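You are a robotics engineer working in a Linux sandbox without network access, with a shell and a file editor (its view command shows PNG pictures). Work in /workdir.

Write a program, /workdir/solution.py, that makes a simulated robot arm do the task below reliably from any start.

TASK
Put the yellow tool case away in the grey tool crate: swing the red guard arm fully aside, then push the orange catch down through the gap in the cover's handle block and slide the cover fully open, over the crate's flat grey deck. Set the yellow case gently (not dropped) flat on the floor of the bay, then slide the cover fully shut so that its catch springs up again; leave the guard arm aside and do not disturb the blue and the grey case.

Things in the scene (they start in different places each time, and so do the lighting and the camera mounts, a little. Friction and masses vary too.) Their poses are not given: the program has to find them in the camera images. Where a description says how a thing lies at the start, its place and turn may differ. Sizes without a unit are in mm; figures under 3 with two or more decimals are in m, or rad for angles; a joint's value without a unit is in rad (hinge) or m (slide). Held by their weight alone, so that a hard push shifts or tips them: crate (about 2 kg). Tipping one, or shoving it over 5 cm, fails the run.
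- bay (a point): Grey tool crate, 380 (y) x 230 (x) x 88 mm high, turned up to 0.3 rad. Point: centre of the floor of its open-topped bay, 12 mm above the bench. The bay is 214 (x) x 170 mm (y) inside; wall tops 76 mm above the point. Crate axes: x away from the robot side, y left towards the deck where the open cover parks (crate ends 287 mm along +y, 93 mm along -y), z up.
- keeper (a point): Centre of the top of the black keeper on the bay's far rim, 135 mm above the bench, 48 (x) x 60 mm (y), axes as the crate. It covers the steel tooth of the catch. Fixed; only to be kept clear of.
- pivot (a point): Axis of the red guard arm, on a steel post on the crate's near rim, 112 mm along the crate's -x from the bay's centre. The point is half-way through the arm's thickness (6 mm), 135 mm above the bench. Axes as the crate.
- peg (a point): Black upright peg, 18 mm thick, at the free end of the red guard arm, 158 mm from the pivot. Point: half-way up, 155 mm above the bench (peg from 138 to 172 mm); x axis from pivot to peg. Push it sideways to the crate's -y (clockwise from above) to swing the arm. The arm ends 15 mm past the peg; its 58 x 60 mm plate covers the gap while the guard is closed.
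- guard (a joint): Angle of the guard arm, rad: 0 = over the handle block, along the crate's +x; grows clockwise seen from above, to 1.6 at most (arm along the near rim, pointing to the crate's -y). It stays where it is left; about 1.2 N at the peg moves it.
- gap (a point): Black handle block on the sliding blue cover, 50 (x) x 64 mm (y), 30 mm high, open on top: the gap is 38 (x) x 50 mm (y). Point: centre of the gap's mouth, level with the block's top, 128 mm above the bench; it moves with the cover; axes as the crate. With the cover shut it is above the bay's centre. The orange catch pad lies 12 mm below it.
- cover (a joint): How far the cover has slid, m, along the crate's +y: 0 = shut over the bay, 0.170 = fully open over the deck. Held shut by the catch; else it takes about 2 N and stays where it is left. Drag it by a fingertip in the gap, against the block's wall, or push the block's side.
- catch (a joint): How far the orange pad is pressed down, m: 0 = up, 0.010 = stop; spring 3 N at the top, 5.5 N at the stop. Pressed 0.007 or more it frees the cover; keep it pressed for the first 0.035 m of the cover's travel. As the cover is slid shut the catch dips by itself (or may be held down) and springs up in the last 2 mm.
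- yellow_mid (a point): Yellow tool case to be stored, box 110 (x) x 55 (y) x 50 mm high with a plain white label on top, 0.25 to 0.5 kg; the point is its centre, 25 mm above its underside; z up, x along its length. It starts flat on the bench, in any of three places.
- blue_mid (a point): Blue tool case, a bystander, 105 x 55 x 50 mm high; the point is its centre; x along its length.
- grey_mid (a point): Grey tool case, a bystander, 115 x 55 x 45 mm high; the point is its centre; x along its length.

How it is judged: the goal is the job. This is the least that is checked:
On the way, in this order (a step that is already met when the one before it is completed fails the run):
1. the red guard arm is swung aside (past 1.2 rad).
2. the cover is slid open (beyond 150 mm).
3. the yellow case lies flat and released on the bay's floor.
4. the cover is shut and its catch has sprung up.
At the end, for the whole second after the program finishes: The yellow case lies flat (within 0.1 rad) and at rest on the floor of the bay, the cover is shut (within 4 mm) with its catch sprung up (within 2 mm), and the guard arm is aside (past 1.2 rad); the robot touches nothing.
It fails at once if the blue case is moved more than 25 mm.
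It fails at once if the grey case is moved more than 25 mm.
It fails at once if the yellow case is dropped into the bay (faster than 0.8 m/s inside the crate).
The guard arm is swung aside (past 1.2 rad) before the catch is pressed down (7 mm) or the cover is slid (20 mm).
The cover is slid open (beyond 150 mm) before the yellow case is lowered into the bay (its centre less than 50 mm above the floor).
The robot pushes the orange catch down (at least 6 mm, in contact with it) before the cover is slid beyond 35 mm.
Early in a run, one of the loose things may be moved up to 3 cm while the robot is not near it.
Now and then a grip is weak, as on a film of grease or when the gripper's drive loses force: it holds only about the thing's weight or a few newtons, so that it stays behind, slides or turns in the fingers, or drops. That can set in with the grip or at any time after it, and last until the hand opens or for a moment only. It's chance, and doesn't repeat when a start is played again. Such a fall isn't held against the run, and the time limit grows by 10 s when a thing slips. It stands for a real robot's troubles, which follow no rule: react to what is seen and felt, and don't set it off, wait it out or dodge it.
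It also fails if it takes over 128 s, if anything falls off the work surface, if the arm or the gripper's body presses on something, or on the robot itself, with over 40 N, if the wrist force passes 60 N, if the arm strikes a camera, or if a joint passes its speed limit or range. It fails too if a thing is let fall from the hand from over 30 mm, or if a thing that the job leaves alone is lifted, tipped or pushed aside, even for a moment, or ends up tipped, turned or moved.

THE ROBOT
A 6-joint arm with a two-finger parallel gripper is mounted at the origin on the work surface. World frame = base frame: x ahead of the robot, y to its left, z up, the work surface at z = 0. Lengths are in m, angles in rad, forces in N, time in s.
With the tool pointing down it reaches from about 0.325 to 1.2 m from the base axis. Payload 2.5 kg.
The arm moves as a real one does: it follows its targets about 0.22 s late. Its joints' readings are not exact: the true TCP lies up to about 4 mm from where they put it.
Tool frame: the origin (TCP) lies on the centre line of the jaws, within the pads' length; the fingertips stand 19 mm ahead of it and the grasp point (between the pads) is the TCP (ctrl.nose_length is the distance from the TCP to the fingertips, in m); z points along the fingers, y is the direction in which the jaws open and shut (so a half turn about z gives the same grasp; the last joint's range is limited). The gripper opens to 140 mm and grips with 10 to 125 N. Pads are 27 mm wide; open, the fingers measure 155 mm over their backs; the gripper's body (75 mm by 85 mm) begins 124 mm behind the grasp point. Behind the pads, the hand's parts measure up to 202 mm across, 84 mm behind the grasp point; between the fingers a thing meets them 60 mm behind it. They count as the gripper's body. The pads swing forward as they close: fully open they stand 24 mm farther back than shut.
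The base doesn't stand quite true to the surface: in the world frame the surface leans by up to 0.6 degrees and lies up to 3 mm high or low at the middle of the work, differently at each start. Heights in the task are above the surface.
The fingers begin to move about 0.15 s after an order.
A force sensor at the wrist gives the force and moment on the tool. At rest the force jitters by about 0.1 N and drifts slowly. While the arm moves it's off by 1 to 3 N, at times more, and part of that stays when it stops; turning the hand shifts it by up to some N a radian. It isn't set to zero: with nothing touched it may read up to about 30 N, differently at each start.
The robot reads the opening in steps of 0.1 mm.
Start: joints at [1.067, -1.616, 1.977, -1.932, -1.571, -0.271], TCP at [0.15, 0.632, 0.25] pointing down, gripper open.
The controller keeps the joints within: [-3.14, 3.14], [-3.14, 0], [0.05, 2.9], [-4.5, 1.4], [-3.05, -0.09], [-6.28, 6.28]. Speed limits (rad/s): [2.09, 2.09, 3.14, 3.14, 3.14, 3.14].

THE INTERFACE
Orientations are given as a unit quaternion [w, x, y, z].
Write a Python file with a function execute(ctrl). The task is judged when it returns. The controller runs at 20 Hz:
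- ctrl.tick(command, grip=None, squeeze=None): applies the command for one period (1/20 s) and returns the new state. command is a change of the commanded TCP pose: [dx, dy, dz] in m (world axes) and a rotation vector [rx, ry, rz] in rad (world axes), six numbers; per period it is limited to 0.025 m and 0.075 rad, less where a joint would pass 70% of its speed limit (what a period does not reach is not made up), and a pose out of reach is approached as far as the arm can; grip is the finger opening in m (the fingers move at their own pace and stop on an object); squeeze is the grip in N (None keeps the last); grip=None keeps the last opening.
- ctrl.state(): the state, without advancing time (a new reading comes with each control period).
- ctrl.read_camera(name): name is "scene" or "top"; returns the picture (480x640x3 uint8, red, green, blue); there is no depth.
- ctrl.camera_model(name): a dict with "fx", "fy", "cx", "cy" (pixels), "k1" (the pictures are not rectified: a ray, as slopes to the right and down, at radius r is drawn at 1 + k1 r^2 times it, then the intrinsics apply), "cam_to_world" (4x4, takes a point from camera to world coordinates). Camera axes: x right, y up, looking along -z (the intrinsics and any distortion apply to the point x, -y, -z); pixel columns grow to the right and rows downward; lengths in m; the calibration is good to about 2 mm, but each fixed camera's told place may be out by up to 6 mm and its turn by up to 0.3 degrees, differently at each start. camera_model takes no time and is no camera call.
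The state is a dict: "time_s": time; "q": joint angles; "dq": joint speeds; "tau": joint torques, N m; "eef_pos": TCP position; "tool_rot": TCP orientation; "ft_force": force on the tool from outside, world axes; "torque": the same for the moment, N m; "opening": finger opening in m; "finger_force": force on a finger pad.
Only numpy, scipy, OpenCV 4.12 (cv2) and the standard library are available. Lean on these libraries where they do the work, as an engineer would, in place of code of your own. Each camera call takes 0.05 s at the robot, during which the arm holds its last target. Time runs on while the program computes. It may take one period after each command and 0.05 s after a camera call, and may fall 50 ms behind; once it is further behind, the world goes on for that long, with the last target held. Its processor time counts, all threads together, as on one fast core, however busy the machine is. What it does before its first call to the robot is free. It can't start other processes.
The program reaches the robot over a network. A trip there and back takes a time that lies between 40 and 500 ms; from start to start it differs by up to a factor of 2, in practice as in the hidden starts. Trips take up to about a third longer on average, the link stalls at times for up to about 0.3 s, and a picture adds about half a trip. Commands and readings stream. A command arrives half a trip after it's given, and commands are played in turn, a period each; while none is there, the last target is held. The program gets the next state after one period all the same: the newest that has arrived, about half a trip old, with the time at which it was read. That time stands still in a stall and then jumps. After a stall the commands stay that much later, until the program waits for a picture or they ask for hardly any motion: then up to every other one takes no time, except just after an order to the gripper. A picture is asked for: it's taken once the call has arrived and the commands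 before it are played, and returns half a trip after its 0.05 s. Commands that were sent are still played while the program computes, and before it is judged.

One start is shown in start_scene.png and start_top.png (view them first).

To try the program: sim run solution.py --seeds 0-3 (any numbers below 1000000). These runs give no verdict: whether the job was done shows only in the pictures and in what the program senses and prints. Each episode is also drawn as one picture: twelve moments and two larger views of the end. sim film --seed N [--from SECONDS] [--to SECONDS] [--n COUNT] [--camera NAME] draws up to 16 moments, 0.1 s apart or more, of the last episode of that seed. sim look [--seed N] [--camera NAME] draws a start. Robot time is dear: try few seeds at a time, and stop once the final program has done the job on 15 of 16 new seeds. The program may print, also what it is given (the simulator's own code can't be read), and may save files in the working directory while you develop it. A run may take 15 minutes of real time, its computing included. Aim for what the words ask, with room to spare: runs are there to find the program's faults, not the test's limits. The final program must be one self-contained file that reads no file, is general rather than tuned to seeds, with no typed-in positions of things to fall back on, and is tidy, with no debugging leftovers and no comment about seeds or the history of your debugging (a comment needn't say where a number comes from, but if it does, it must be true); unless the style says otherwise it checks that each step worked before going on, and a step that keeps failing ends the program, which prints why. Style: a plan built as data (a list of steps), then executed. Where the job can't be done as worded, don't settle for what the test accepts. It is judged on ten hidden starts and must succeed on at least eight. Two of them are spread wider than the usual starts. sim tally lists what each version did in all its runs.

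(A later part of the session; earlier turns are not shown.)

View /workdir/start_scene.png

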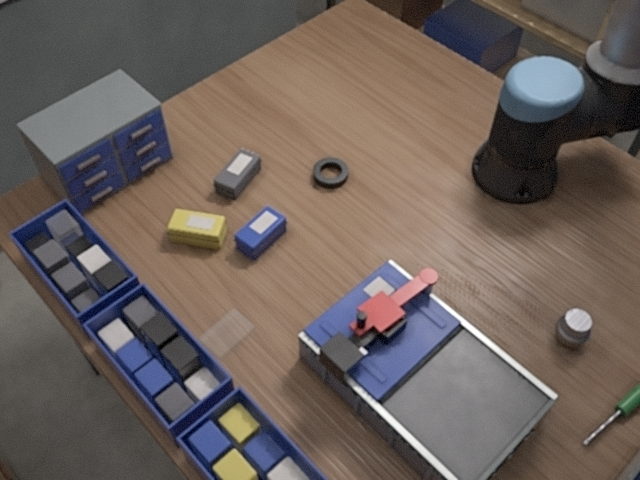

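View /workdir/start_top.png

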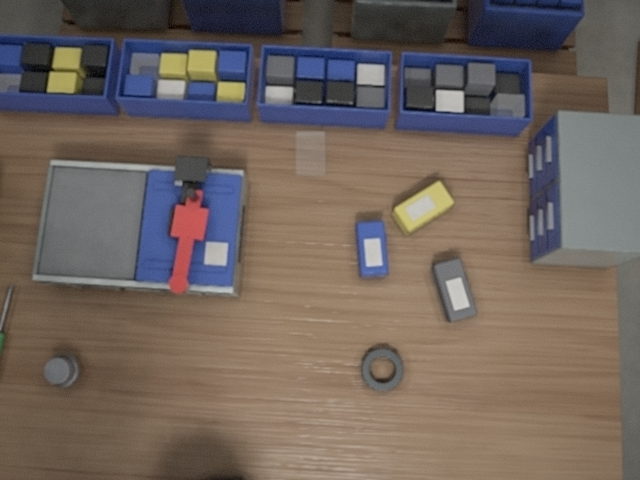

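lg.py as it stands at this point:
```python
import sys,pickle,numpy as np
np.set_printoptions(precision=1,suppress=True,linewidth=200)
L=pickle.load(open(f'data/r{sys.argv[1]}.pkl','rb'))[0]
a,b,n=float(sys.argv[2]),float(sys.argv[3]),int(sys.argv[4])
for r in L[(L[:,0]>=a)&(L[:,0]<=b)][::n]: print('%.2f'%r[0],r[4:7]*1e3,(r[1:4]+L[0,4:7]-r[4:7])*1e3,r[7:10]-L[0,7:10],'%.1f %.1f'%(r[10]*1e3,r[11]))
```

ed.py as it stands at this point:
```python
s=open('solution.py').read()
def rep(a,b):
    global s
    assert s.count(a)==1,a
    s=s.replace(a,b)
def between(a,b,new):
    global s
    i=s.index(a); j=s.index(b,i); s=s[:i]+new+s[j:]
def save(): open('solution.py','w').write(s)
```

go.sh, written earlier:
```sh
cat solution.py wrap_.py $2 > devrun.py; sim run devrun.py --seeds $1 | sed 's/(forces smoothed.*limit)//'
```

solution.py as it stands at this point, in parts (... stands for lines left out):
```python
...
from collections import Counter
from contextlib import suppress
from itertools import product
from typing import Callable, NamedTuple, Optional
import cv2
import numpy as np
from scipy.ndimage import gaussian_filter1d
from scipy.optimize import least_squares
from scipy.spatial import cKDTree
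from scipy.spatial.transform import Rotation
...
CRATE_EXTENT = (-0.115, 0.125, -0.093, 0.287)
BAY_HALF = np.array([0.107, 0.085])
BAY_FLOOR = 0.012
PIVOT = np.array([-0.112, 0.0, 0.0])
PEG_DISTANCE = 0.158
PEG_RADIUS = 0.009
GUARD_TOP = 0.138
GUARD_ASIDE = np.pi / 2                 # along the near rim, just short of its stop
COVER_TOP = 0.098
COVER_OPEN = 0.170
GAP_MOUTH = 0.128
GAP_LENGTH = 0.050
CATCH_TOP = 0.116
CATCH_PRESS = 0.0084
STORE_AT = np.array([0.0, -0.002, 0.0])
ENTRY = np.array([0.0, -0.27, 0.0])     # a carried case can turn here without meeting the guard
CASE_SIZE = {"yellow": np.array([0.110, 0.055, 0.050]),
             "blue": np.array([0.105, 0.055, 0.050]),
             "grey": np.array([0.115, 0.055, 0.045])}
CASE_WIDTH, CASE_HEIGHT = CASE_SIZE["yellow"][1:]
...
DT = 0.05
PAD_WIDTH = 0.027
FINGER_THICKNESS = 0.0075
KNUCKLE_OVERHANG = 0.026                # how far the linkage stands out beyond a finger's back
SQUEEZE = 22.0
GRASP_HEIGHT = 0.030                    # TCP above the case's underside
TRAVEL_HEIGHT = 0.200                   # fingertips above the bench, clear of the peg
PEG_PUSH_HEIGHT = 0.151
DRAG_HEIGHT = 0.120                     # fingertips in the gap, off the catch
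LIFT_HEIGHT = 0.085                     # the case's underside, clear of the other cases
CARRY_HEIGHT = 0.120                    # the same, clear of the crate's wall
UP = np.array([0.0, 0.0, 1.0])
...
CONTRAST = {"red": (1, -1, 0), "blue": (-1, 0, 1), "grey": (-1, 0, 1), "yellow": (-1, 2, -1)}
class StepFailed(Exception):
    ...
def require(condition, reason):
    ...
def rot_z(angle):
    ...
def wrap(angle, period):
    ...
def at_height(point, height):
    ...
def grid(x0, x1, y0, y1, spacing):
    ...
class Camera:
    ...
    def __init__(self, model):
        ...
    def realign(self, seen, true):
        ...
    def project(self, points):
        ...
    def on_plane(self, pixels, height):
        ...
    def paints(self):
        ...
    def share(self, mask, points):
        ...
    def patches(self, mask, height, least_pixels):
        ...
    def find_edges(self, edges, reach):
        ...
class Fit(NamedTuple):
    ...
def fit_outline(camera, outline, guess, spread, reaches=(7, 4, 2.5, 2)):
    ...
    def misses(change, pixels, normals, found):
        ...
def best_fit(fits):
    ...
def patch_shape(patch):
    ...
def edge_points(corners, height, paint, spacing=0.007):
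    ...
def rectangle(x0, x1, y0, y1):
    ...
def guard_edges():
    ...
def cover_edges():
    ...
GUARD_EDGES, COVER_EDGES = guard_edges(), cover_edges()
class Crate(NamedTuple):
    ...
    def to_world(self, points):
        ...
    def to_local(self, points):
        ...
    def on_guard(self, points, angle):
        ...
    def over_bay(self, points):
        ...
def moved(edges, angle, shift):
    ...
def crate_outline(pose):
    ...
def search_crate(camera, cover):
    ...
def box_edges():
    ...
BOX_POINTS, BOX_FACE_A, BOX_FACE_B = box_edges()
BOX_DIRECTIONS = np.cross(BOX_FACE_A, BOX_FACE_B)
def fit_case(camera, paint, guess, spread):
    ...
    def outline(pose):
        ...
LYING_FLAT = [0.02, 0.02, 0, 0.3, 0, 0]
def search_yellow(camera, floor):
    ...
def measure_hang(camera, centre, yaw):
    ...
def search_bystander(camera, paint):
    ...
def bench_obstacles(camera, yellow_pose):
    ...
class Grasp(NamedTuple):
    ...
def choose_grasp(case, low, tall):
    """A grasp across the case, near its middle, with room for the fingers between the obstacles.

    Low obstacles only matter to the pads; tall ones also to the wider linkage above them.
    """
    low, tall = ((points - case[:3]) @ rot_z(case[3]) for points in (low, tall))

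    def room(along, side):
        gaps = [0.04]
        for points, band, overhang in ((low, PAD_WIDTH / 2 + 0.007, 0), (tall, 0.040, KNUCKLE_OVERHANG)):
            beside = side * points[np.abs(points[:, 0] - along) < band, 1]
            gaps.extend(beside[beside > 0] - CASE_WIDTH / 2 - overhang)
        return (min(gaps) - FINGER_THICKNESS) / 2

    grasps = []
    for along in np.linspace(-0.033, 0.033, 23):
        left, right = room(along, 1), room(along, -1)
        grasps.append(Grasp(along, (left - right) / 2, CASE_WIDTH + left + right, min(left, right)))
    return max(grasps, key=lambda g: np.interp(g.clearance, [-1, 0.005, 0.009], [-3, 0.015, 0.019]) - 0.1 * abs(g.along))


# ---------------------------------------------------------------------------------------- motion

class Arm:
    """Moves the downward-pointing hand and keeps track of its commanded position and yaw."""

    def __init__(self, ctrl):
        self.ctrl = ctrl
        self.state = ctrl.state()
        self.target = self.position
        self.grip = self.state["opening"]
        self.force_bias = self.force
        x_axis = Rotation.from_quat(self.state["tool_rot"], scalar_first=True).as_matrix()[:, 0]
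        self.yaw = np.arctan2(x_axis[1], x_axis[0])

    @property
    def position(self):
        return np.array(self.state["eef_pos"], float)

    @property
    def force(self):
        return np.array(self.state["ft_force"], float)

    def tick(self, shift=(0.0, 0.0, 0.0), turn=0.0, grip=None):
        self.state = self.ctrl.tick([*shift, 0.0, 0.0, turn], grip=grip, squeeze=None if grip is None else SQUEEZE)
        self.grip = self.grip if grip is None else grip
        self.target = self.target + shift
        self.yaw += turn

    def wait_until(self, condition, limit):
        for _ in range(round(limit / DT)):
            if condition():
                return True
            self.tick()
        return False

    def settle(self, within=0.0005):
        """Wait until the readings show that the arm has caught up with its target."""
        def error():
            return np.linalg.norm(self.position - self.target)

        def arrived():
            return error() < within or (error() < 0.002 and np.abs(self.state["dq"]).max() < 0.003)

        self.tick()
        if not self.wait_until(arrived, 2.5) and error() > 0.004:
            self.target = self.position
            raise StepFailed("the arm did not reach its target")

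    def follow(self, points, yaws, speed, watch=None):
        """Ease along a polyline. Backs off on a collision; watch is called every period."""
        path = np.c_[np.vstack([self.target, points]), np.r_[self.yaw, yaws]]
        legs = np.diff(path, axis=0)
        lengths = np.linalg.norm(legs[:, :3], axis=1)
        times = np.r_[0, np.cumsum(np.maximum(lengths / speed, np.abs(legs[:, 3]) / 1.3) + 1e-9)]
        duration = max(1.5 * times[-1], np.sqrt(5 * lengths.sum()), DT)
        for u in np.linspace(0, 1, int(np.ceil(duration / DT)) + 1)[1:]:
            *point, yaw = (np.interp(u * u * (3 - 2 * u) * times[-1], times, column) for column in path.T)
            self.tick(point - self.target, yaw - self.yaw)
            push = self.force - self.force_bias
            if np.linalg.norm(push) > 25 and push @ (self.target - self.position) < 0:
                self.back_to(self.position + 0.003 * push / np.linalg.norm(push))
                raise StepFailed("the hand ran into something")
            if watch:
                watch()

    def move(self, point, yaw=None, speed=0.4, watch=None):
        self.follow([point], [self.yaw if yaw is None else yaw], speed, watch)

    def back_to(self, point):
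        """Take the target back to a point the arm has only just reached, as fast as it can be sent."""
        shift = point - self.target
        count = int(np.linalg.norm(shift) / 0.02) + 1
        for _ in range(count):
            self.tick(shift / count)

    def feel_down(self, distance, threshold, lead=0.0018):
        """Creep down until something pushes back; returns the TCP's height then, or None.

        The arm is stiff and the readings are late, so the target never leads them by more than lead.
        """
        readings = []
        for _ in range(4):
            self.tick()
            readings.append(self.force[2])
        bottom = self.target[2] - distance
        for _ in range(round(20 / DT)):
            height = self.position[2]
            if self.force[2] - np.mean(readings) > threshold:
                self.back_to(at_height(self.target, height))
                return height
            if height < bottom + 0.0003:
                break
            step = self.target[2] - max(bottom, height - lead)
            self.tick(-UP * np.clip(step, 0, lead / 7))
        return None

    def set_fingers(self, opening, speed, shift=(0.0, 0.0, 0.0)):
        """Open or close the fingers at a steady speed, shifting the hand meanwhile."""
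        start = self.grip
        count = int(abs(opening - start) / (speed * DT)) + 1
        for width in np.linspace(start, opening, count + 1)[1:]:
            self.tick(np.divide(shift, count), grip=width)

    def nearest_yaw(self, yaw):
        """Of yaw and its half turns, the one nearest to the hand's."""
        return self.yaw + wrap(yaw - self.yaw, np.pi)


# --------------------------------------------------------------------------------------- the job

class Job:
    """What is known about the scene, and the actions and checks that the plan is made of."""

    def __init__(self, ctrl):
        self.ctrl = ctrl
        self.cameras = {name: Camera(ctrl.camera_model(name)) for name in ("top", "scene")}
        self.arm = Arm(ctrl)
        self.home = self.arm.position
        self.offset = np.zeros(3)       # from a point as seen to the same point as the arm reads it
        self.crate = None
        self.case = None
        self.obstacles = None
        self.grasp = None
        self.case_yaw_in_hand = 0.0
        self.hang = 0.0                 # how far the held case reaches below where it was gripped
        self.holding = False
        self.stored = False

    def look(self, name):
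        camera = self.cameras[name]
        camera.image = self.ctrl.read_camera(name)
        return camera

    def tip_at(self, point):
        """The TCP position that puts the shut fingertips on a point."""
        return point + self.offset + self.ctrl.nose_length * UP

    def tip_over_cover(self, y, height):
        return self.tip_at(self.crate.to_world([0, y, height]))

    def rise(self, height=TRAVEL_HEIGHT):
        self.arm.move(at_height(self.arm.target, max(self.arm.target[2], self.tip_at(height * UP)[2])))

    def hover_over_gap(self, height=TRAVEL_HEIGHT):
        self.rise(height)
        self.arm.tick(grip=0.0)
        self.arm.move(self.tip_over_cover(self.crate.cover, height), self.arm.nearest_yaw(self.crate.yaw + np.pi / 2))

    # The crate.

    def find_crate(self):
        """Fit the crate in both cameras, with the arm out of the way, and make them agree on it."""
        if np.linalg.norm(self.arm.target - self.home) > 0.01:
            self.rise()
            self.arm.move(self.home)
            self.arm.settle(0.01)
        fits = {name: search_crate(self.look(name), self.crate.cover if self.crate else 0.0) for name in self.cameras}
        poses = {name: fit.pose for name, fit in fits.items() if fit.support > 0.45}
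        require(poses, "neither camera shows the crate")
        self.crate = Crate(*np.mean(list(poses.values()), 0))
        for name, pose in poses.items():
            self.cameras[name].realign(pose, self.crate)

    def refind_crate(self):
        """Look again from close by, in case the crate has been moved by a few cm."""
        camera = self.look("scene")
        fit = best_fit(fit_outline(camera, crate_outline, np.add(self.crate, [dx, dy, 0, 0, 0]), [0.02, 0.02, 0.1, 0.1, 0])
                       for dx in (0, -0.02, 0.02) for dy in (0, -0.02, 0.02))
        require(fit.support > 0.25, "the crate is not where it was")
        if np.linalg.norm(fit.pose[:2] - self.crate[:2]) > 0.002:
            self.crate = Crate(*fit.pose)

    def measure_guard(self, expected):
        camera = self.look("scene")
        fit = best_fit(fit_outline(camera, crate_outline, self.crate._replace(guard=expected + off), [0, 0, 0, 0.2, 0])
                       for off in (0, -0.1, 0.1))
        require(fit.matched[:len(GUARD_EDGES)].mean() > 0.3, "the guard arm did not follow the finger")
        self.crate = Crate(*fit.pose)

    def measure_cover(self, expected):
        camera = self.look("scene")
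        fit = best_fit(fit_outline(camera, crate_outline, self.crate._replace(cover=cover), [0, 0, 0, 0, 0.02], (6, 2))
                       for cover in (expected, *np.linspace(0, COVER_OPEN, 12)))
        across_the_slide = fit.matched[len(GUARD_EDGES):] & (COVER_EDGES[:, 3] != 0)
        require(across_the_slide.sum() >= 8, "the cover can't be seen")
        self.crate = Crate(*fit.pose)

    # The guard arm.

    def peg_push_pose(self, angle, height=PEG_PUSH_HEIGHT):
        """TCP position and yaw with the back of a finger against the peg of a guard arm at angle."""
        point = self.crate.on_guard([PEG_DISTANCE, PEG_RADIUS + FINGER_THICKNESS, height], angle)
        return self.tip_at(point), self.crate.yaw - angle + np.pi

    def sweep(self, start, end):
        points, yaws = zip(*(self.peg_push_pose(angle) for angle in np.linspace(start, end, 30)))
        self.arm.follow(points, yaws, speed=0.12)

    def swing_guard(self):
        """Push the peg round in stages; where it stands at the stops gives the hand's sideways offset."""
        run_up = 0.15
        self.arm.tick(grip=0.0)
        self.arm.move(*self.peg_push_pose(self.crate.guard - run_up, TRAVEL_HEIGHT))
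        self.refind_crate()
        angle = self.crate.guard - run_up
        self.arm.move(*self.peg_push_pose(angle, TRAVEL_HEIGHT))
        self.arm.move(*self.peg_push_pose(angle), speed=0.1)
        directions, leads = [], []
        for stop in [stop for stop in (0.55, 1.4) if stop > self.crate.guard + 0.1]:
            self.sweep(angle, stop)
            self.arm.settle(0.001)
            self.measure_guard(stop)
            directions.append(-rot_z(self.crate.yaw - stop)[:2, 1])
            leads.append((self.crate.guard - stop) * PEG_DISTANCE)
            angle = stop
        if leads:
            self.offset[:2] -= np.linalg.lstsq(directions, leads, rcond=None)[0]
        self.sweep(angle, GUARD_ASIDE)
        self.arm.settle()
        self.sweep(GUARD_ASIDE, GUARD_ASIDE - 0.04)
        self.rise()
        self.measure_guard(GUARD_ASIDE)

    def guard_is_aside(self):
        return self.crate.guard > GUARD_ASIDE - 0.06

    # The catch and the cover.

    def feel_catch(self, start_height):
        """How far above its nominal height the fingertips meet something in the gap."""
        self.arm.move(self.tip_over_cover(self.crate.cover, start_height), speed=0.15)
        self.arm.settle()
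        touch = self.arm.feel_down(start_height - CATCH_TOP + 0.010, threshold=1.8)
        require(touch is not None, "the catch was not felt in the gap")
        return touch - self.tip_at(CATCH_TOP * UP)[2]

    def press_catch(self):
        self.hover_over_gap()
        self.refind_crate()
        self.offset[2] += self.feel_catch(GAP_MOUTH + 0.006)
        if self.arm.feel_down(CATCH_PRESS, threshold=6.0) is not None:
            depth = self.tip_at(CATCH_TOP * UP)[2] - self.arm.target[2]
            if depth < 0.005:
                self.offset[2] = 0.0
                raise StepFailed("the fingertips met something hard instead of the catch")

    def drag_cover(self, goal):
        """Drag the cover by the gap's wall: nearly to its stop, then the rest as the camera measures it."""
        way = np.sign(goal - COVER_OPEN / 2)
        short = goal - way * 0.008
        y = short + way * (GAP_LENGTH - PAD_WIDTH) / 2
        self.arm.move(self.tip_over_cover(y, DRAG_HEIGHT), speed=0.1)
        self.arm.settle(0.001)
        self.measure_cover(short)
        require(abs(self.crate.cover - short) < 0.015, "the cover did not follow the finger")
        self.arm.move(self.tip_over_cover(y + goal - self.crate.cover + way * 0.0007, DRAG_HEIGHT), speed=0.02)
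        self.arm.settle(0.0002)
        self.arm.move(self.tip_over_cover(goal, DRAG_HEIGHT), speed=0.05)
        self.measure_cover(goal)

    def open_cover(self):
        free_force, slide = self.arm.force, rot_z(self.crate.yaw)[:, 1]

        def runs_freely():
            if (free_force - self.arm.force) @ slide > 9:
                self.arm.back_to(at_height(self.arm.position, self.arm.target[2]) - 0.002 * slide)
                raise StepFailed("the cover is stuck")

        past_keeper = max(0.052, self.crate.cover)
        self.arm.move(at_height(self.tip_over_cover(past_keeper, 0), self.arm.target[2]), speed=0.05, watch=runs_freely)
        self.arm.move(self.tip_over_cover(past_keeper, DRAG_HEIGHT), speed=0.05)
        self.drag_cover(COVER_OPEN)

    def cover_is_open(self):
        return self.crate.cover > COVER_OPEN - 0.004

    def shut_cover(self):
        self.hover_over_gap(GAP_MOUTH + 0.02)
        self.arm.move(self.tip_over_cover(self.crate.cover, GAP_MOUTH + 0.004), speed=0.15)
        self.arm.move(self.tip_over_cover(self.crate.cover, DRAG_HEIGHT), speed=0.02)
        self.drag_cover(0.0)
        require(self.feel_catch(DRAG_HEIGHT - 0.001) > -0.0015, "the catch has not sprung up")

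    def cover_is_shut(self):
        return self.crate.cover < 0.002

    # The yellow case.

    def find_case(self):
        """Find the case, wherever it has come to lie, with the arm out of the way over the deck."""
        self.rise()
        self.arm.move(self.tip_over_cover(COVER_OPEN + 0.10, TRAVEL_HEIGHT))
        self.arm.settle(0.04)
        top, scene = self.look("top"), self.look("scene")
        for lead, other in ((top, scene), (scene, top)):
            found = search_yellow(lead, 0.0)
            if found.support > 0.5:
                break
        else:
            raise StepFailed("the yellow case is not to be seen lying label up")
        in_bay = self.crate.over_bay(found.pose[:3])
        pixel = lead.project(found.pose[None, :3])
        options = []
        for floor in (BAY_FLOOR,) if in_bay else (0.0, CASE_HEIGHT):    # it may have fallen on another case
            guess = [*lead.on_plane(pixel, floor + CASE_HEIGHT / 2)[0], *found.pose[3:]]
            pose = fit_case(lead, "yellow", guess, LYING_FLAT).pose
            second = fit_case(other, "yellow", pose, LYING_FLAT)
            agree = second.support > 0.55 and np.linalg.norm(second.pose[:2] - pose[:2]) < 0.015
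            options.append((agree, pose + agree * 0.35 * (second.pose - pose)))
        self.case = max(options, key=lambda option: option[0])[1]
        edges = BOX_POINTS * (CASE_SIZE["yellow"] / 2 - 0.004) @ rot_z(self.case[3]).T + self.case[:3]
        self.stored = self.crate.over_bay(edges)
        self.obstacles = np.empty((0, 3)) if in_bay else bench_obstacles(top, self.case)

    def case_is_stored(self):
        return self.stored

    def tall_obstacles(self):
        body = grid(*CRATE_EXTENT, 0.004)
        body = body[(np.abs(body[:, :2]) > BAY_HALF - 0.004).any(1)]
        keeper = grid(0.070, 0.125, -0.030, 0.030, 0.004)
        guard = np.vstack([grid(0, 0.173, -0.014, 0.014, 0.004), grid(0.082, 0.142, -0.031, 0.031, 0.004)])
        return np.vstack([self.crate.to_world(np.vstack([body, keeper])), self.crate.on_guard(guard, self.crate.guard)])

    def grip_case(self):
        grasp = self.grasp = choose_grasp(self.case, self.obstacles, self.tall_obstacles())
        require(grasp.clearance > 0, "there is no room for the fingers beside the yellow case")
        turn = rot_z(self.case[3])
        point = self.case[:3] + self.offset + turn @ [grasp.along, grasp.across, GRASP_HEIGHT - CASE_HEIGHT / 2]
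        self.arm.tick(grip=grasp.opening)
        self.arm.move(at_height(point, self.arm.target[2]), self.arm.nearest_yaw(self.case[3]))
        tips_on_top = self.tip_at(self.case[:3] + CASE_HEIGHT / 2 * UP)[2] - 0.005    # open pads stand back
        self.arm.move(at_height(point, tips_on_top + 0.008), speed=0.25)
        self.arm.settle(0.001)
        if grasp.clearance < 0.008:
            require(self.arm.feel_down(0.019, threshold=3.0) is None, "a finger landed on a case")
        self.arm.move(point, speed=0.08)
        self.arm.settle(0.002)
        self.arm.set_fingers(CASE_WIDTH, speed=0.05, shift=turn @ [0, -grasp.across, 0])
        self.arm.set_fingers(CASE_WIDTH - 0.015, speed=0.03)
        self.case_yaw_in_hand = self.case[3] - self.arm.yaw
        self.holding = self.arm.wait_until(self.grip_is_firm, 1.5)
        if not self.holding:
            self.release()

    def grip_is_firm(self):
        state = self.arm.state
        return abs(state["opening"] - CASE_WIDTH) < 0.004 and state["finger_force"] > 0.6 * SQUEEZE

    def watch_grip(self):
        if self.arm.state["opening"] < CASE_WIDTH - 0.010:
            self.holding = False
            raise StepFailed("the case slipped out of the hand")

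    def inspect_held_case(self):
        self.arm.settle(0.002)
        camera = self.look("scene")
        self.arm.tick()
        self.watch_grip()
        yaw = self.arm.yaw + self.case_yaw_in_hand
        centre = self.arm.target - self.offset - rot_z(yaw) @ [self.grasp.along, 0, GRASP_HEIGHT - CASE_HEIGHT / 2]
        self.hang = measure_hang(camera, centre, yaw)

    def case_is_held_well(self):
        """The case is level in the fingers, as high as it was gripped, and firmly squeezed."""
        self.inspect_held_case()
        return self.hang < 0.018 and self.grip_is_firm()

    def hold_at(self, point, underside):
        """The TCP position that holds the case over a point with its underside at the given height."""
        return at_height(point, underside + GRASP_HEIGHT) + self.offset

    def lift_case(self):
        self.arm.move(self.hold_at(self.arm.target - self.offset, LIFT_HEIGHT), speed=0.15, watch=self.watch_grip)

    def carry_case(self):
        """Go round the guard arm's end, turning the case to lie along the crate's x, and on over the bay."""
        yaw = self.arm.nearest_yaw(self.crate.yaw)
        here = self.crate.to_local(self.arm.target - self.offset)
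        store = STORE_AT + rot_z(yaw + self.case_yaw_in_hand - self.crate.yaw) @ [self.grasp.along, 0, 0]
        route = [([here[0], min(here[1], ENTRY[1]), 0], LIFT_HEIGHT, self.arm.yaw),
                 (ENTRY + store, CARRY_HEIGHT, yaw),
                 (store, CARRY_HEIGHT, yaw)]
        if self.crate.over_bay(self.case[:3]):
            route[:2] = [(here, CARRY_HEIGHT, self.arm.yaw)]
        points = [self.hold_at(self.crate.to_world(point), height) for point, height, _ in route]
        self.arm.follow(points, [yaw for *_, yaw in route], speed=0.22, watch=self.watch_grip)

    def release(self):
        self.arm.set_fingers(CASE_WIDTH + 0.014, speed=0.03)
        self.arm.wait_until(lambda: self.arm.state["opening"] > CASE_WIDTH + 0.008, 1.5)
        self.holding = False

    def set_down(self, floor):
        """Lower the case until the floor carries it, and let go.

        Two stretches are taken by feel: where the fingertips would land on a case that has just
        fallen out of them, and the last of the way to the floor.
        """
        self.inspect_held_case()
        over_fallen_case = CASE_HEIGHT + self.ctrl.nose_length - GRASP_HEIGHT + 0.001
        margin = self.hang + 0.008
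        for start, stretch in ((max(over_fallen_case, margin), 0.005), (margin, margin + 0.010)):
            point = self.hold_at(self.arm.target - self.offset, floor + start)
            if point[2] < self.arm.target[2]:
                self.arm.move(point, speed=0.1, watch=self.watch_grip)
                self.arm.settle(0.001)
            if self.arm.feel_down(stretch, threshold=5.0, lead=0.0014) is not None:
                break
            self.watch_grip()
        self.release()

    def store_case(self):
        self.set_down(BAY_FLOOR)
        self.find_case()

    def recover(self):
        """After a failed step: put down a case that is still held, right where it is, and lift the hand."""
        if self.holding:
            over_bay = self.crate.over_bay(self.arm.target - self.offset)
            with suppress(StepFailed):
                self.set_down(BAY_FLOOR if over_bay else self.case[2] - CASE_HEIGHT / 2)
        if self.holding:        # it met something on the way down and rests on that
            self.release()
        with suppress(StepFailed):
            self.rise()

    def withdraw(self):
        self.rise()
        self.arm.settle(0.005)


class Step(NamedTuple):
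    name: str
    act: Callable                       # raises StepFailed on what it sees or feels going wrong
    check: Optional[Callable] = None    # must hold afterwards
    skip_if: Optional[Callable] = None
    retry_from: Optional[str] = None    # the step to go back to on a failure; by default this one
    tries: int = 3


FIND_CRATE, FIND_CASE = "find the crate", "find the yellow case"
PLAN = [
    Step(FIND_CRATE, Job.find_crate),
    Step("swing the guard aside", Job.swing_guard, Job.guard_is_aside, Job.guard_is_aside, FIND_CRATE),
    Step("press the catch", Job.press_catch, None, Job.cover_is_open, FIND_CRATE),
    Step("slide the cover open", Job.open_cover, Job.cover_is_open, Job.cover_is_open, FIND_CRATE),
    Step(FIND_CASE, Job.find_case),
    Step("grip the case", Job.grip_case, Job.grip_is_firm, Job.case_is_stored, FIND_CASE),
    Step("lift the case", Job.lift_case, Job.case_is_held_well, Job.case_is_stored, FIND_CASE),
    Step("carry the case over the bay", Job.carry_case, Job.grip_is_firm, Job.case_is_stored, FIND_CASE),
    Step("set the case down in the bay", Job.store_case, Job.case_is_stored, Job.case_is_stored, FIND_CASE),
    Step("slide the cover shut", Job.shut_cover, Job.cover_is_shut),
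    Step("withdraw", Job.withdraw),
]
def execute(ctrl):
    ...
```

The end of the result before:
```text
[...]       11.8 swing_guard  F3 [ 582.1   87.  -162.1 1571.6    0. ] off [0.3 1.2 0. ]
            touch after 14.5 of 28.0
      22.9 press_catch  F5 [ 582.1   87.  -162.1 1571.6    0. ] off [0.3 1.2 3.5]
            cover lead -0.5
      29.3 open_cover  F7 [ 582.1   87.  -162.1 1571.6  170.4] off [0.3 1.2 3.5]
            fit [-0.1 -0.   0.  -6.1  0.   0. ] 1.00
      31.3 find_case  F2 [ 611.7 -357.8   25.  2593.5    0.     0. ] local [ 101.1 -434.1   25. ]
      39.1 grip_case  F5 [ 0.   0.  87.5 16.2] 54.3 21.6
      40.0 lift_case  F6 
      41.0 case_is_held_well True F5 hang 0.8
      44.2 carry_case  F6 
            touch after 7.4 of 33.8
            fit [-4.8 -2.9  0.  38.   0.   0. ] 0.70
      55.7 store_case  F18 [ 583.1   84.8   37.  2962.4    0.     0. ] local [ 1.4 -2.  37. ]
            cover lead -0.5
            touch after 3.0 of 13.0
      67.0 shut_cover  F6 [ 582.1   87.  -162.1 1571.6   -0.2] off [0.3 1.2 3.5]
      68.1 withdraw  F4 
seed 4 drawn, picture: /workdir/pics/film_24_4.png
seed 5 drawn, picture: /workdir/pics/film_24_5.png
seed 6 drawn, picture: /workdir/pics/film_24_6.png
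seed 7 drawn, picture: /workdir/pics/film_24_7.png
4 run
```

```bash
cd /workdir; python3 lg.py 48769 37.3 38.7 1; echo; python3 lg.py 48769 50.1 51.3 2; sim film --seed 4 --from 66.6 --to 68.4 --n 8 --camera scene
```

View /workdir/pics/film_24_5.png

```text
37.30 [ 561.5 -365.7   32.3] [0. 0. 0.] [-0.2  0.9 -0.1] 63.5 0.0
37.35 [ 561.5 -365.7   32.3] [ 0. -0.  0.] [-2.4  4.1  5.4] 61.1 2.7
37.40 [ 561.5 -365.7   32.3] [ 0. -0.  0.] [-1.   2.2  3.6] 58.8 1.7
37.45 [ 561.5 -365.7   32.3] [ 0.  -0.1  0. ] [-1.8  3.2  5.1] 56.5 2.3
37.50 [ 561.5 -365.7   32.3] [-0. -0. -0.] [-2.   1.5 17.5] 54.6 12.2
37.55 [ 561.6 -365.8   32.5] [-0.1  0.1 -0.1] [-0.3  1.   3. ] 54.5 22.1
37.60 [ 561.6 -365.8   32.5] [-0.1  0.1 -0.1] [-0.4  1.3  2.1] 54.5 22.0
37.65 [ 561.6 -365.8   32.5] [-0.1  0.1 -0.1] [-0.3  1.1  2.5] 54.5 22.0
37.70 [ 561.6 -365.8   32.5] [-0.1  0.1 -0.1] [-0.3  1.2  2.4] 54.5 22.0
37.75 [ 561.6 -365.8   32.5] [-0.1  0.1  0.6] [-0.2  1.1  2.3] 54.5 22.0
37.80 [ 561.6 -365.8   32.5] [-0.1  0.1  2.8] [-0.4  1.2  2.4] 54.5 22.0
37.85 [ 561.6 -365.8   32.5] [-0.1  0.1  6.2] [-0.2  1.1  2.4] 54.5 22.0
37.90 [ 561.6 -365.8   32.5] [-0.1  0.1 10.6] [-0.4  1.2  2.3] 54.5 22.0
37.95 [ 561.6 -365.8   32.5] [-0.1  0.1 15.9] [-0.2  1.2  2.3] 54.5 22.0
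38.00 [ 561.6 -365.8   32.5] [-0.1  0.1 21.9] [ 0.7  0.2 -1.4] 54.5 22.1
38.05 [ 561.4 -365.6   32.6] [ 0.1 -0.1 28.3] [-0.1  1.1 -5.1] 54.5 22.4
38.10 [ 561.2 -365.4   33.2] [ 0.3 -0.3 34.6] [-0.1  0.7 -4.9] 54.5 22.5
38.15 [ 561.1 -365.3   34.7] [ 0.4 -0.4 40.1] [-0.5  0.9 -5.1] 54.5 22.5
38.20 [ 561.1 -365.3   37.1] [ 0.4 -0.4 44.7] [-0.2  0.9 -5.3] 54.5 22.5
38.25 [ 561.1 -365.3   40.5] [ 0.4 -0.4 48.2] [-0.2  1.2 -5.2] 54.5 22.5
38.30 [ 561.2 -365.3   44.8] [ 0.4 -0.4 50.5] [-0.5  0.6 -5.2] 54.5 22.5
38.35 [ 561.2 -365.4   49.7] [ 0.3 -0.3 51.5] [ 0.4  1.1 -5.5] 54.5 22.5
38.40 [ 561.2 -365.4   55.4] [ 0.3 -0.3 51.2] [-0.3  1.4 -5.3] 54.5 22.5
38.45 [ 561.4 -365.6   61.6] [ 0.2 -0.2 49.4] [-0.3  1.9 -1.8] 54.3 22.1
38.50 [ 561.5 -365.7   68.1] [ 0.1 -0.  46.3] [-0.9  2.1 -2. ] 53.7 22.1
38.55 [ 561.4 -365.5   74.7] [ 0.1 -0.2 41.9] [-0.6  2.1 -0.7] 42.2 0.0
38.60 [ 561.6 -365.8   81.4] [-0.1  0.1 36.4] [ 0.4  1.1 -0.5] 40.1 0.0
38.65 [ 561.7 -365.9   88. ] [-0.2  0.2 33.7] [-0.5 -0.1 -1.2] 40.0 0.0
38.70 [ 561.7 -365.9   94.1] [-0.2  0.2 33.4] [-0.7  0.5 -0.4] 40.0 0.0

50.12 [ 570.9 -382.2   32.5] [-0.1  0.1 -0.1] [-0.1  0.9  3.2] 54.5 22.1
50.23 [ 570.9 -382.3   32.5] [-0.1  0.1 -0.1] [-0.1  1.1  2.4] 54.5 22.1
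50.33 [ 570.9 -382.2   32.4] [-0.1  0.1  0.6] [-0.1  1.2  2.3] 54.5 22.2
50.42 [ 570.9 -382.2   32.4] [-0.1  0.1  6.2] [-0.2  1.2  2.2] 54.5 22.2
50.52 [ 570.9 -382.2   32.4] [-0.1  0.1 15.9] [-0.3  1.2  2.1] 54.5 22.2
50.62 [ 570.8 -382.1   32.7] [ 0.  -0.  28.2] [ 0.5  0.6 -2.7] 54.5 22.1
50.73 [ 570.7 -382.    35. ] [ 0.2 -0.2 39.9] [-0.1  0.1 -2.6] 54.5 22.1
50.83 [ 570.7 -382.    40.8] [ 0.2 -0.2 48. ] [ 0.2  0.5 -3. ] 54.3 22.1
50.92 [ 570.7 -382.    50. ] [ 0.2 -0.1 51.3] [ 0.3  1.2 -2.5] 54.0 22.1
51.02 [ 570.7 -382.    61.7] [ 0.1 -0.1 49.3] [ 0.3  1.8 -2. ] 53.7 22.1
51.12 [ 570.9 -382.1   74.8] [ 0.  -0.  41.8] [ 0.1  1.5 -0.5] 42.6 0.0
51.23 [ 571.  -382.3   88. ] [-0.2  0.2 33.7] [-0.4  1.4 -0.6] 40.0 0.0
picture: /workdir/pics/part_0_4.png
```

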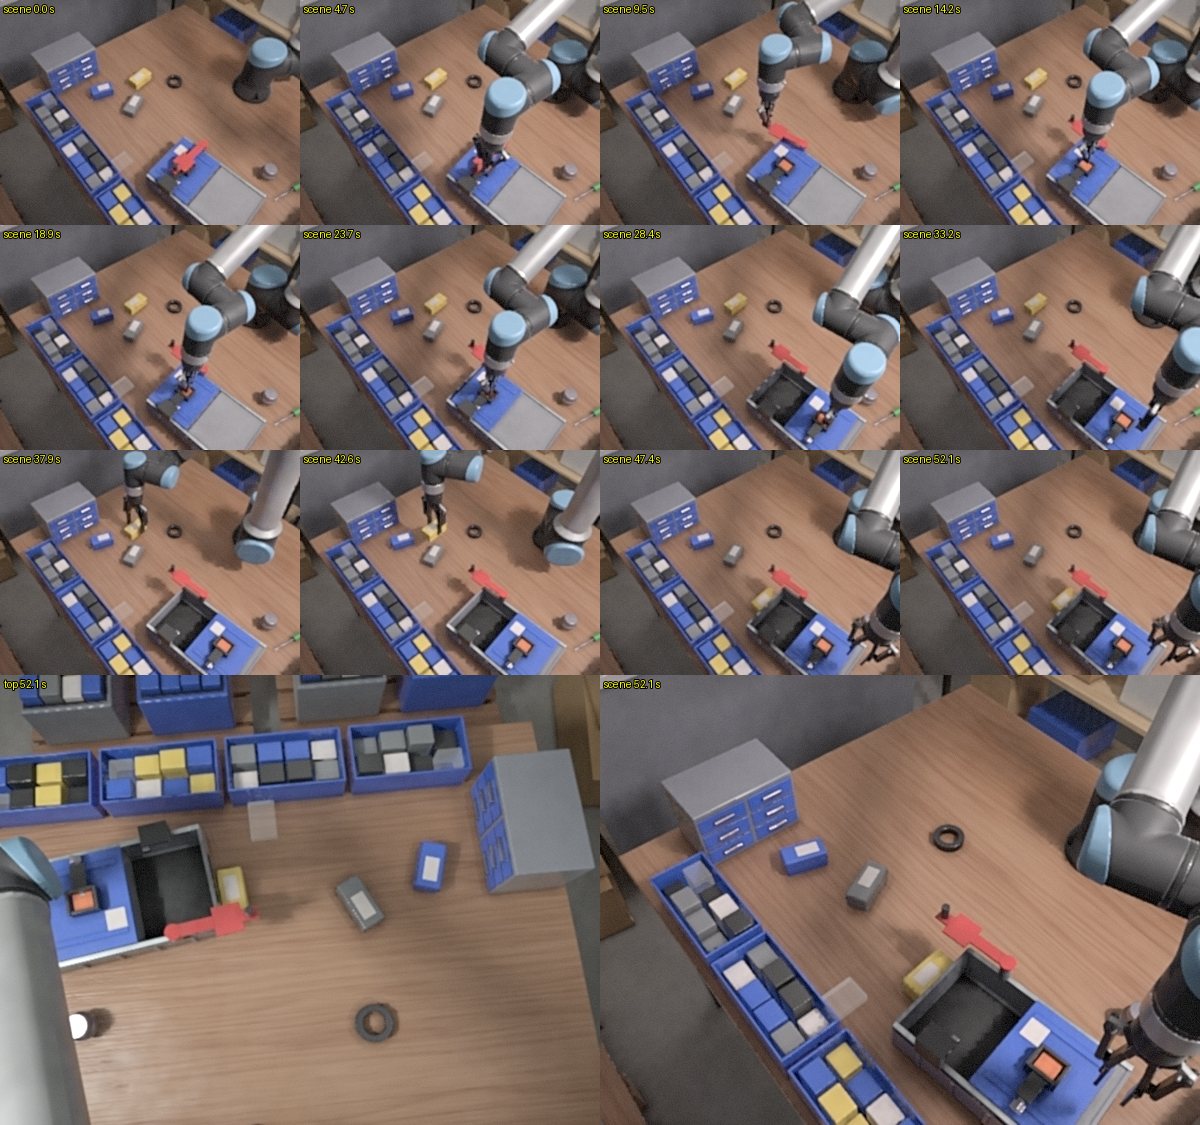

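```bash
cd /workdir; python3 - <<'E'
from ed import *
between('    def drag_cover','    def cover_is_open','''    def slide_to(self, point, speed):
        """Move the fingertips along with the cover; stop before a stuck cover shoves the crate far."""
        free_force = self.arm.force
        way = rot_z(self.crate.yaw)[:, 1]
        way *= np.sign((point - self.arm.target) @ way)

        def runs_freely():
            if (free_force - self.arm.force) @ way > 10:
                self.arm.back_to(at_height(self.arm.position, self.arm.target[2]) - 0.002 * way)
                raise StepFailed("the cover is stuck")

        self.arm.move(point, speed=speed, watch=runs_freely)

    def drag_cover(self, goal):
        """Drag the cover by the gap's wall: nearly to its stop, then the rest as the camera measures it."""
        way = np.sign(goal - COVER_OPEN / 2)
        short = goal - way * 0.008
        wall = way * (GAP_LENGTH - PAD_WIDTH) / 2       # where the fingers are in the gap while they push
        if way * (short - self.crate.cover) > 0.003:
            self.slide_to(self.tip_over_cover(short + wall, DRAG_HEIGHT), speed=0.09)
            self.arm.settle(0.001)
            self.measure_cover(short)
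            require(abs(self.crate.cover - short) < 0.015, "the cover did not follow the finger")
            wall += short - self.crate.cover
        else:
            wall += way * 0.0015                        # too near to measure it: push a little further
        self.arm.move(self.tip_over_cover(goal + wall + way * 0.0007, DRAG_HEIGHT), speed=0.02)
        self.arm.settle(0.0002)
        self.arm.move(self.tip_over_cover(goal, DRAG_HEIGHT), speed=0.05)
        self.measure_cover(goal)

    def open_cover(self):
        """Keep the catch pressed until its tooth has left the keeper, then let it up and drag on."""
        past_keeper = max(0.052, self.crate.cover)
        self.slide_to(at_height(self.tip_over_cover(past_keeper, 0), self.arm.target[2]), speed=0.05)
        self.arm.move(self.tip_over_cover(past_keeper, DRAG_HEIGHT), speed=0.05)
        self.drag_cover(COVER_OPEN)

''')
rep('''        self.hover_over_gap(GAP_MOUTH + 0.02)''','''        self.refind_crate()
        self.hover_over_gap(GAP_MOUTH + 0.02)''')
rep('''        self.crate = Crate(*np.mean''','''        first, pose = next(iter(poses.items()))
        again = fit_outline(self.look(first), crate_outline, pose, [0.02, 0.02, 0, 0, 0])
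        require(again.support > 0.4 and np.linalg.norm(again.pose - pose) < 0.002, "the crate moved between pictures")
        self.crate = Crate(*np.mean''')
rep('''        with suppress(StepFailed):
            self.rise()
''','''        with suppress(StepFailed):
            self.rise()
            if self.crate and self.guard_is_aside():    # the cover may have stopped part-way
                self.measure_cover(self.crate.cover)
''')
rep('Job.case_is_held_well, Job.case_is_stored, FIND_CASE)','Job.case_is_held_well, Job.case_is_stored, FIND_CASE, tries=5)')
save()
E
sh go.sh 100-107
```

```text
seed 100: ran (42.78 s, 1.96 s of it while the program computed)
  peaks : {'wrist_N': 6.32, 'joint_speed': 0.57}
  printed:
    Could not grip the case (try 1 of 3): there is no room for the fingers beside the yellow case.
    Could not grip the case (try 2 of 3): there is no room for the fingers beside the yellow case.
    Could not grip the case (try 3 of 3): there is no room for the fingers beside the yellow case.
    Giving up: the job is not done.
    id 03262
       0.0 find_crate  F0 [581.1 -26.5  74.8   5.5   0. ] off [0. 0. 0.]
      13.2 swing_guard  F4 [ 562.8  -18.3   71.5 1570.6    0. ] off [3.4 5.9 0. ]
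            touch after 18.8 of 28.0
      26.4 press_catch  F5 [ 562.8  -18.3   71.5 1570.6    0. ] off [ 3.4  5.9 -0.8]
            cover lead -0.7
      33.2 open_cover  F7 [ 562.8  -18.3   71.5 1570.6  170.5] off [ 3.4  5.9 -0.8]
            fit [-3.8 -1.8  0.   9.5  0.   0. ] 0.75
      35.4 find_case  F2 [ 456.7 -224.9   25.   393.2    0.     0. ] local [-120.6 -198.5   25. ]
      35.4 grip_case EXC F0 [-33.  -15.5  49.7 -18.1] 0.0 0.0
            fit [-4.4 -2.   0.  18.4  0.   0. ] 0.75
      37.4 find_case  F1 [ 456.9 -224.9   25.   393.8    0.     0. ] local [-120.4 -198.5   25. ]
      37.4 grip_case EXC F0 [-33.  -15.5  49.8 -18.1] 0.0 0.0
            fit [-4.5 -1.9  0.  18.   0.   0. ] 0.75
      39.5 find_case  F0 [ 456.7 -225.    25.   391.8    0.     0. ] local [-120.6 -198.6   25. ]
      39.5 grip_case EXC F0 [-33.  -15.5  49.9 -18. ] 0.0 0.0
seed 101: ran (83.73 s, 1.43 s of it while the program computed)
  peaks : {'wrist_N': 19.18, 'joint_speed': 0.58}
  printed:
    The yellow case is stored and the cover is shut and latched.
    id 96111
       0.0 find_crate  F0 [582.7  70.3  54.1  29.6   0. ] off [0. 0. 0.]
      12.4 swing_guard  F5 [ 582.7   70.3   54.1 1567.2    0. ] off [-5.6  0.5  0. ]
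            touch after 20.2 of 28.0
      25.6 press_catch  F5 [ 582.7   70.3   54.1 1567.2    0. ] off [-5.6  0.5 -2.2]
            cover lead -1.3
      32.7 open_cover  F7 [ 582.7   70.3   54.1 1567.2  170.3] off [-5.6  0.5 -2.2]
            fit [-5.9 -1.8  0.   2.4  0.   0. ] 0.71
      34.7 find_case  F2 [ 538.7 -282.7   25.  2434.9    0.     0. ] local [ -63.  -350.1   25. ]
      42.3 grip_case  F4 [ 0.   0.  87.5 16.2] 54.5 21.8
      43.2 lift_case  F5 
      44.2 case_is_held_well True F5 hang 0.0
      47.0 carry_case  F6 
            touch after 43.7 of 58.0
            fit [ -5.9  -4.4   0.  -11.4   0.    0. ] 0.66
      68.7 store_case  F20 [582.   68.5  37.   61.3   0.    0. ] local [-0.8 -1.8 37. ]
            cover lead -1.1
            touch after 3.0 of 13.0
      81.1 shut_cover  F8 [ 582.7   70.3   54.1 1567.2    0.2] off [-5.6  0.5 -2.2]
      82.2 withdraw  F3 
seed 102: ran (75.32 s, 1.46 s of it while the program computed)
  peaks : {'wrist_N': 16.41, 'joint_speed': 0.52}
  printed:
    The yellow case is stored and the cover is shut and latched.
    id 57935
       0.0 find_crate  F0 [ 601.3   54.5 -118.7   81.2    0. ] off [0. 0. 0.]
      12.9 swing_guard  F3 [ 601.3   54.5 -118.7 1571.8    0. ] off [-6.7 -1.3  0. ]
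            touch after 18.5 of 28.0
      26.3 press_catch  F5 [ 601.3   54.5 -118.7 1571.8    0. ] off [-6.7 -1.3 -0.5]
            cover lead -1.3
      33.2 open_cover  F6 [ 601.3   54.5 -118.7 1571.8  170.4] off [-6.7 -1.3 -0.5]
            fit [-1.4  1.3  0.  15.4  0.   0. ] 0.98
      35.4 find_case  F2 [ 492.3 -218.7   25.  2236.9    0.     0. ] local [ -75.9 -284.1   25. ]
      43.0 grip_case  F4 [ 0.   0.  87.5 16.2] 54.5 21.6
      43.9 lift_case  F5 
      45.0 case_is_held_well True F5 hang 0.0
      47.8 carry_case  F5 
            touch after 5.8 of 18.0
            fit [-4.8 -2.6  0.  18.2  0.   0. ] 0.75
      59.8 store_case  F17 [ 600.2   52.8   37.  3032.2    0.     0. ] local [-0.8 -1.8 37. ]
            cover lead -0.8
            touch after 3.0 of 13.0
      72.6 shut_cover  F6 [ 601.3   54.5 -118.7 1571.8   -0.3] off [-6.7 -1.3 -0.5]
      73.7 withdraw  F3 
seed 103: ran (82.02 s, 1.43 s of it while the program computed)
  peaks : {'wrist_N': 20.59, 'joint_speed': 0.61}
  printed:
    The yellow case is stored and the cover is shut and latched.
    id 13403
       0.0 find_crate  F0 [538.1 -23.8 214.9  98.3   0. ] off [0. 0. 0.]
      13.7 swing_guard  F4 [ 553.6   -3.1  216.5 1573.1    0. ] off [-4.7 -2.1  0. ]
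            touch after 20.2 of 28.0
      28.9 press_catch  F5 [ 553.6   -3.1  216.5 1573.1    0. ] off [-4.7 -2.1 -2.2]
            cover lead -2.3
      36.0 open_cover  F6 [ 553.6   -3.1  216.5 1573.1  170.5] off [-4.7 -2.1 -2.2]
            fit [-1.4 -2.   0.   5.9  0.   0. ] 1.00
      38.3 find_case  F2 [ 375.5 -373.2   25.  1004.7    0.     0. ] local [-253.5 -323.2   25. ]
      46.6 grip_case  F6 [ 0.   0.  87.5 16.2] 54.5 17.7
      47.5 lift_case  F6 
      48.8 case_is_held_well True F4 hang 0.0
      52.4 carry_case  F6 
            touch after 7.0 of 18.4
            fit [-3.4 -3.   0.   2.9  0.   0. ] 0.80
      65.7 store_case  F21 [555.3  -5.7  37.  212.1   0.    0. ] local [ 1. -3. 37.]
            cover lead -1.9
            touch after 3.1 of 13.0
      79.2 shut_cover  F7 [ 553.6   -3.1  216.5 1573.1    0.2] off [-4.7 -2.1 -2.2]
      80.4 withdraw  F4 
seed 104: ran (79.74 s, 1.57 s of it while the program computed)
  peaks : {'wrist_N': 17.89, 'joint_speed': 0.56}
  printed:
    The yellow case is stored and the cover is shut and latched.
    id 57463
       0.0 find_crate  F0 [ 520.1   94.9 -224.6   44.6    0. ] off [0. 0. 0.]
      13.3 swing_guard  F4 [ 512.9   74.1 -224.3 1572.8    0. ] off [-0.6 -0.   0. ]
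            touch after 17.6 of 28.0
      27.2 press_catch  F5 [ 512.9   74.1 -224.3 1572.8    0. ] off [-0.6 -0.   0.4]
            cover lead -1.1
      34.2 open_cover  F7 [ 512.9   74.1 -224.3 1572.8  170.5] off [-0.6 -0.   0.4]
            fit [-4.3 -3.4  0.  26.4  0.   0. ] 0.70
      36.5 find_case  F2 [ 629.3 -302.5   25.   488.3    0.     0. ] local [ 197.3 -341.3   25. ]
      44.6 grip_case  F3 [ 0.   0.  87.5 16.2] 54.3 21.8
      45.5 lift_case  F5 
      46.6 case_is_held_well True F4 hang 0.0
      50.0 carry_case  F5 
            touch after 9.3 of 21.4
            fit [-3.2 -2.6  0.   9.4  0.   0. ] 0.80
      63.7 store_case  F19 [ 514.    70.8   37.  2919.1    0.     0. ] local [ 1.8 -3.  37. ]
            cover lead -1.2
            touch after 3.0 of 13.0
      76.9 shut_cover  F5 [ 512.9   74.1 -224.3 1572.8   -0.2] off [-0.6 -0.   0.4]
      78.1 withdraw  F4 
seed 105: ran (76.35 s, 1.38 s of it while the program computed)
  peaks : {'wrist_N': 16.19, 'joint_speed': 0.6}
  printed:
    The yellow case is stored and the cover is shut and latched.
    id 80373
       0.0 find_crate  F0 [528.1  96.    4.9  46.    0. ] off [0. 0. 0.]
      12.4 swing_guard  F4 [ 527.8   79.7    3.6 1569.9    0. ] off [-0.5 -0.8  0. ]
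            touch after 15.5 of 28.0
      24.5 press_catch  F5 [ 524.    79.7    6.3 1537.6    0. ] off [-0.5 -0.8  2.5]
            cover lead 0.1
      31.2 open_cover  F7 [ 524.    79.7    6.3 1537.6  170.9] off [-0.5 -0.8  2.5]
            fit [ -6.2  -4.3   0.  -20.6   0.    0. ] 1.00
      33.3 find_case  F2 [ 464.7 -352.4   25.  1120.7    0.     0. ] local [ -62.  -431.7   25. ]
      41.2 grip_case  F3 [ 0.   0.  87.5 16.2] 54.5 21.8
      42.1 lift_case  F5 
      43.1 case_is_held_well True F3 hang 0.5
      46.3 carry_case  F6 
            touch after 16.1 of 25.7
            fit [-3.6 -4.1  0.  21.   0.   0. ] 0.68
      61.2 store_case  F17 [532.6  77.6  37.   -6.3   0.    0. ] local [ 8.6 -2.1 37. ]
            cover lead -0.8
            touch after 3.0 of 13.0
      73.7 shut_cover  F5 [ 524.    79.7    6.3 1537.6   -0.8] off [-0.5 -0.8  2.5]
      74.8 withdraw  F4 
seed 106: ran (78.67 s, 1.93 s of it while the program computed)
  peaks : {'wrist_N': 18.31, 'joint_speed': 0.54}
  printed:
    Could not swing the guard aside (try 1 of 3): the guard arm did not follow the finger.
    The yellow case is stored and the cover is shut and latched.
    id 59699
       0.0 find_crate  F0 [599.4  72.  -21.3 116.    0. ] off [0. 0. 0.]
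       7.3 swing_guard EXC F6 [599.4  72.  -21.3 116.    0. ] off [0. 0. 0.]
      11.5 find_crate  F4 [629.1  74.6   2.2 673.9   0. ] off [0. 0. 0.]
      21.8 swing_guard  F4 [ 629.1   74.6    2.2 1565.3    0. ] off [-2.  -0.4  0. ]
            touch after 16.1 of 28.0
      32.8 press_catch  F6 [ 629.1   74.6    2.2 1565.3    0. ] off [-2.  -0.4  1.9]
            cover lead -5.9
      39.8 open_cover  F8 [ 629.1   74.6    2.2 1565.3  170.5] off [-2.  -0.4  1.9]
            fit [-1.8 -1.9  0.   4.1  0.   0. ] 0.88
      41.8 find_case  F2 [ 479.  -321.9   25.  2929.7    0.     0. ] local [-151.  -396.2   25. ]
      49.3 grip_case  F7 [ 0.  -1.6 84.3 13. ] 54.3 21.5
      50.2 lift_case  F7 
      51.0 case_is_held_well True F3 hang 0.0
      54.3 carry_case  F5 
            touch after 4.4 of 18.0
            fit [ -5.   -4.3   0.  -13.4   0.    0. ] 0.57
      64.8 store_case  F19 [ 630.2   67.6   37.  3143.8    0.     0. ] local [ 1.1 -7.  37. ]
            cover lead -5.6
            touch after 3.1 of 13.0
      76.1 shut_cover  F6 [ 629.1   74.6    2.2 1565.3   -0.3] off [-2.  -0.4  1.9]
      77.2 withdraw  F3 
seed 107: ran (91.88 s, 1.86 s of it while the program computed)
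  peaks : {'wrist_N': 19.46, 'joint_speed': 0.55}
  printed:
    Could not lift the case (try 1 of 5): the case slipped out of the hand.
    The yellow case is stored and the cover is shut and latched.
    id 38190
       0.0 find_crate  F0 [ 559.4  171.  -224.7   48.3    0. ] off [0. 0. 0.]
      11.4 swing_guard  F5 [ 559.4  171.  -224.7 1573.4    0. ] off [-7.8  6.3  0. ]
            touch after 19.3 of 28.0
      23.0 press_catch  F5 [ 559.4  171.  -224.7 1573.4    0. ] off [-7.8  6.3 -1.3]
            cover lead -1.8
      29.6 open_cover  F6 [ 559.4  171.  -224.7 1573.4  170.6] off [-7.8  6.3 -1.3]
            fit [-6.  -2.7  0.   9.7  0.   0. ] 0.80
      31.6 find_case  F2 [ 572.4 -323.7   25.  1084.3    0.     0. ] local [ 122.9 -479.3   25. ]
      39.3 grip_case  F19 [ 0.   0.  87.5 16.2] 54.5 22.4
      40.2 lift_case EXC F2 
            fit [-6.2 -3.3  0.  23.2  0.   0. ] 0.86
      44.2 find_case  F3 [ 569.7 -322.6   25.  1093.8    0.     0. ] local [ 120.  -478.8   25. ]
      52.0 grip_case  F19 [ 0.   0.  87.5 16.2] 54.5 22.0
      52.9 lift_case  F4 
      53.8 case_is_held_well True F3 hang 0.0
      57.3 carry_case  F5 
            touch after 44.4 of 58.0
            fit [-3.9 -2.7  0.  15.5  0.   0. ] 0.66
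      77.6 store_case  F19 [ 559.2  169.3   37.  2925.7    0.     0. ] local [ 0.2 -1.6 37. ]
            cover lead -0.7
            touch after 3.0 of 13.0
      89.3 shut_cover  F8 [ 559.4  171.  -224.7 1573.4    0.3] off [-7.8  6.3 -1.3]
      90.4 withdraw  F4 
seed 100 drawn, picture: /workdir/pics/film_32_100.png
seed 101 drawn, picture: /workdir/pics/film_32_101.png
seed 102 drawn, picture: /workdir/pics/film_32_102.png
seed 103 drawn, picture: /workdir/pics/film_32_103.png
seed 104 drawn, picture: /workdir/pics/film_32_104.png
seed 105 drawn, picture: /workdir/pics/film_32_105.png
seed 106 drawn, picture: /workdir/pics/film_32_106.png
seed 107 drawn, picture: /workdir/pics/film_32_107.png
8 run
```

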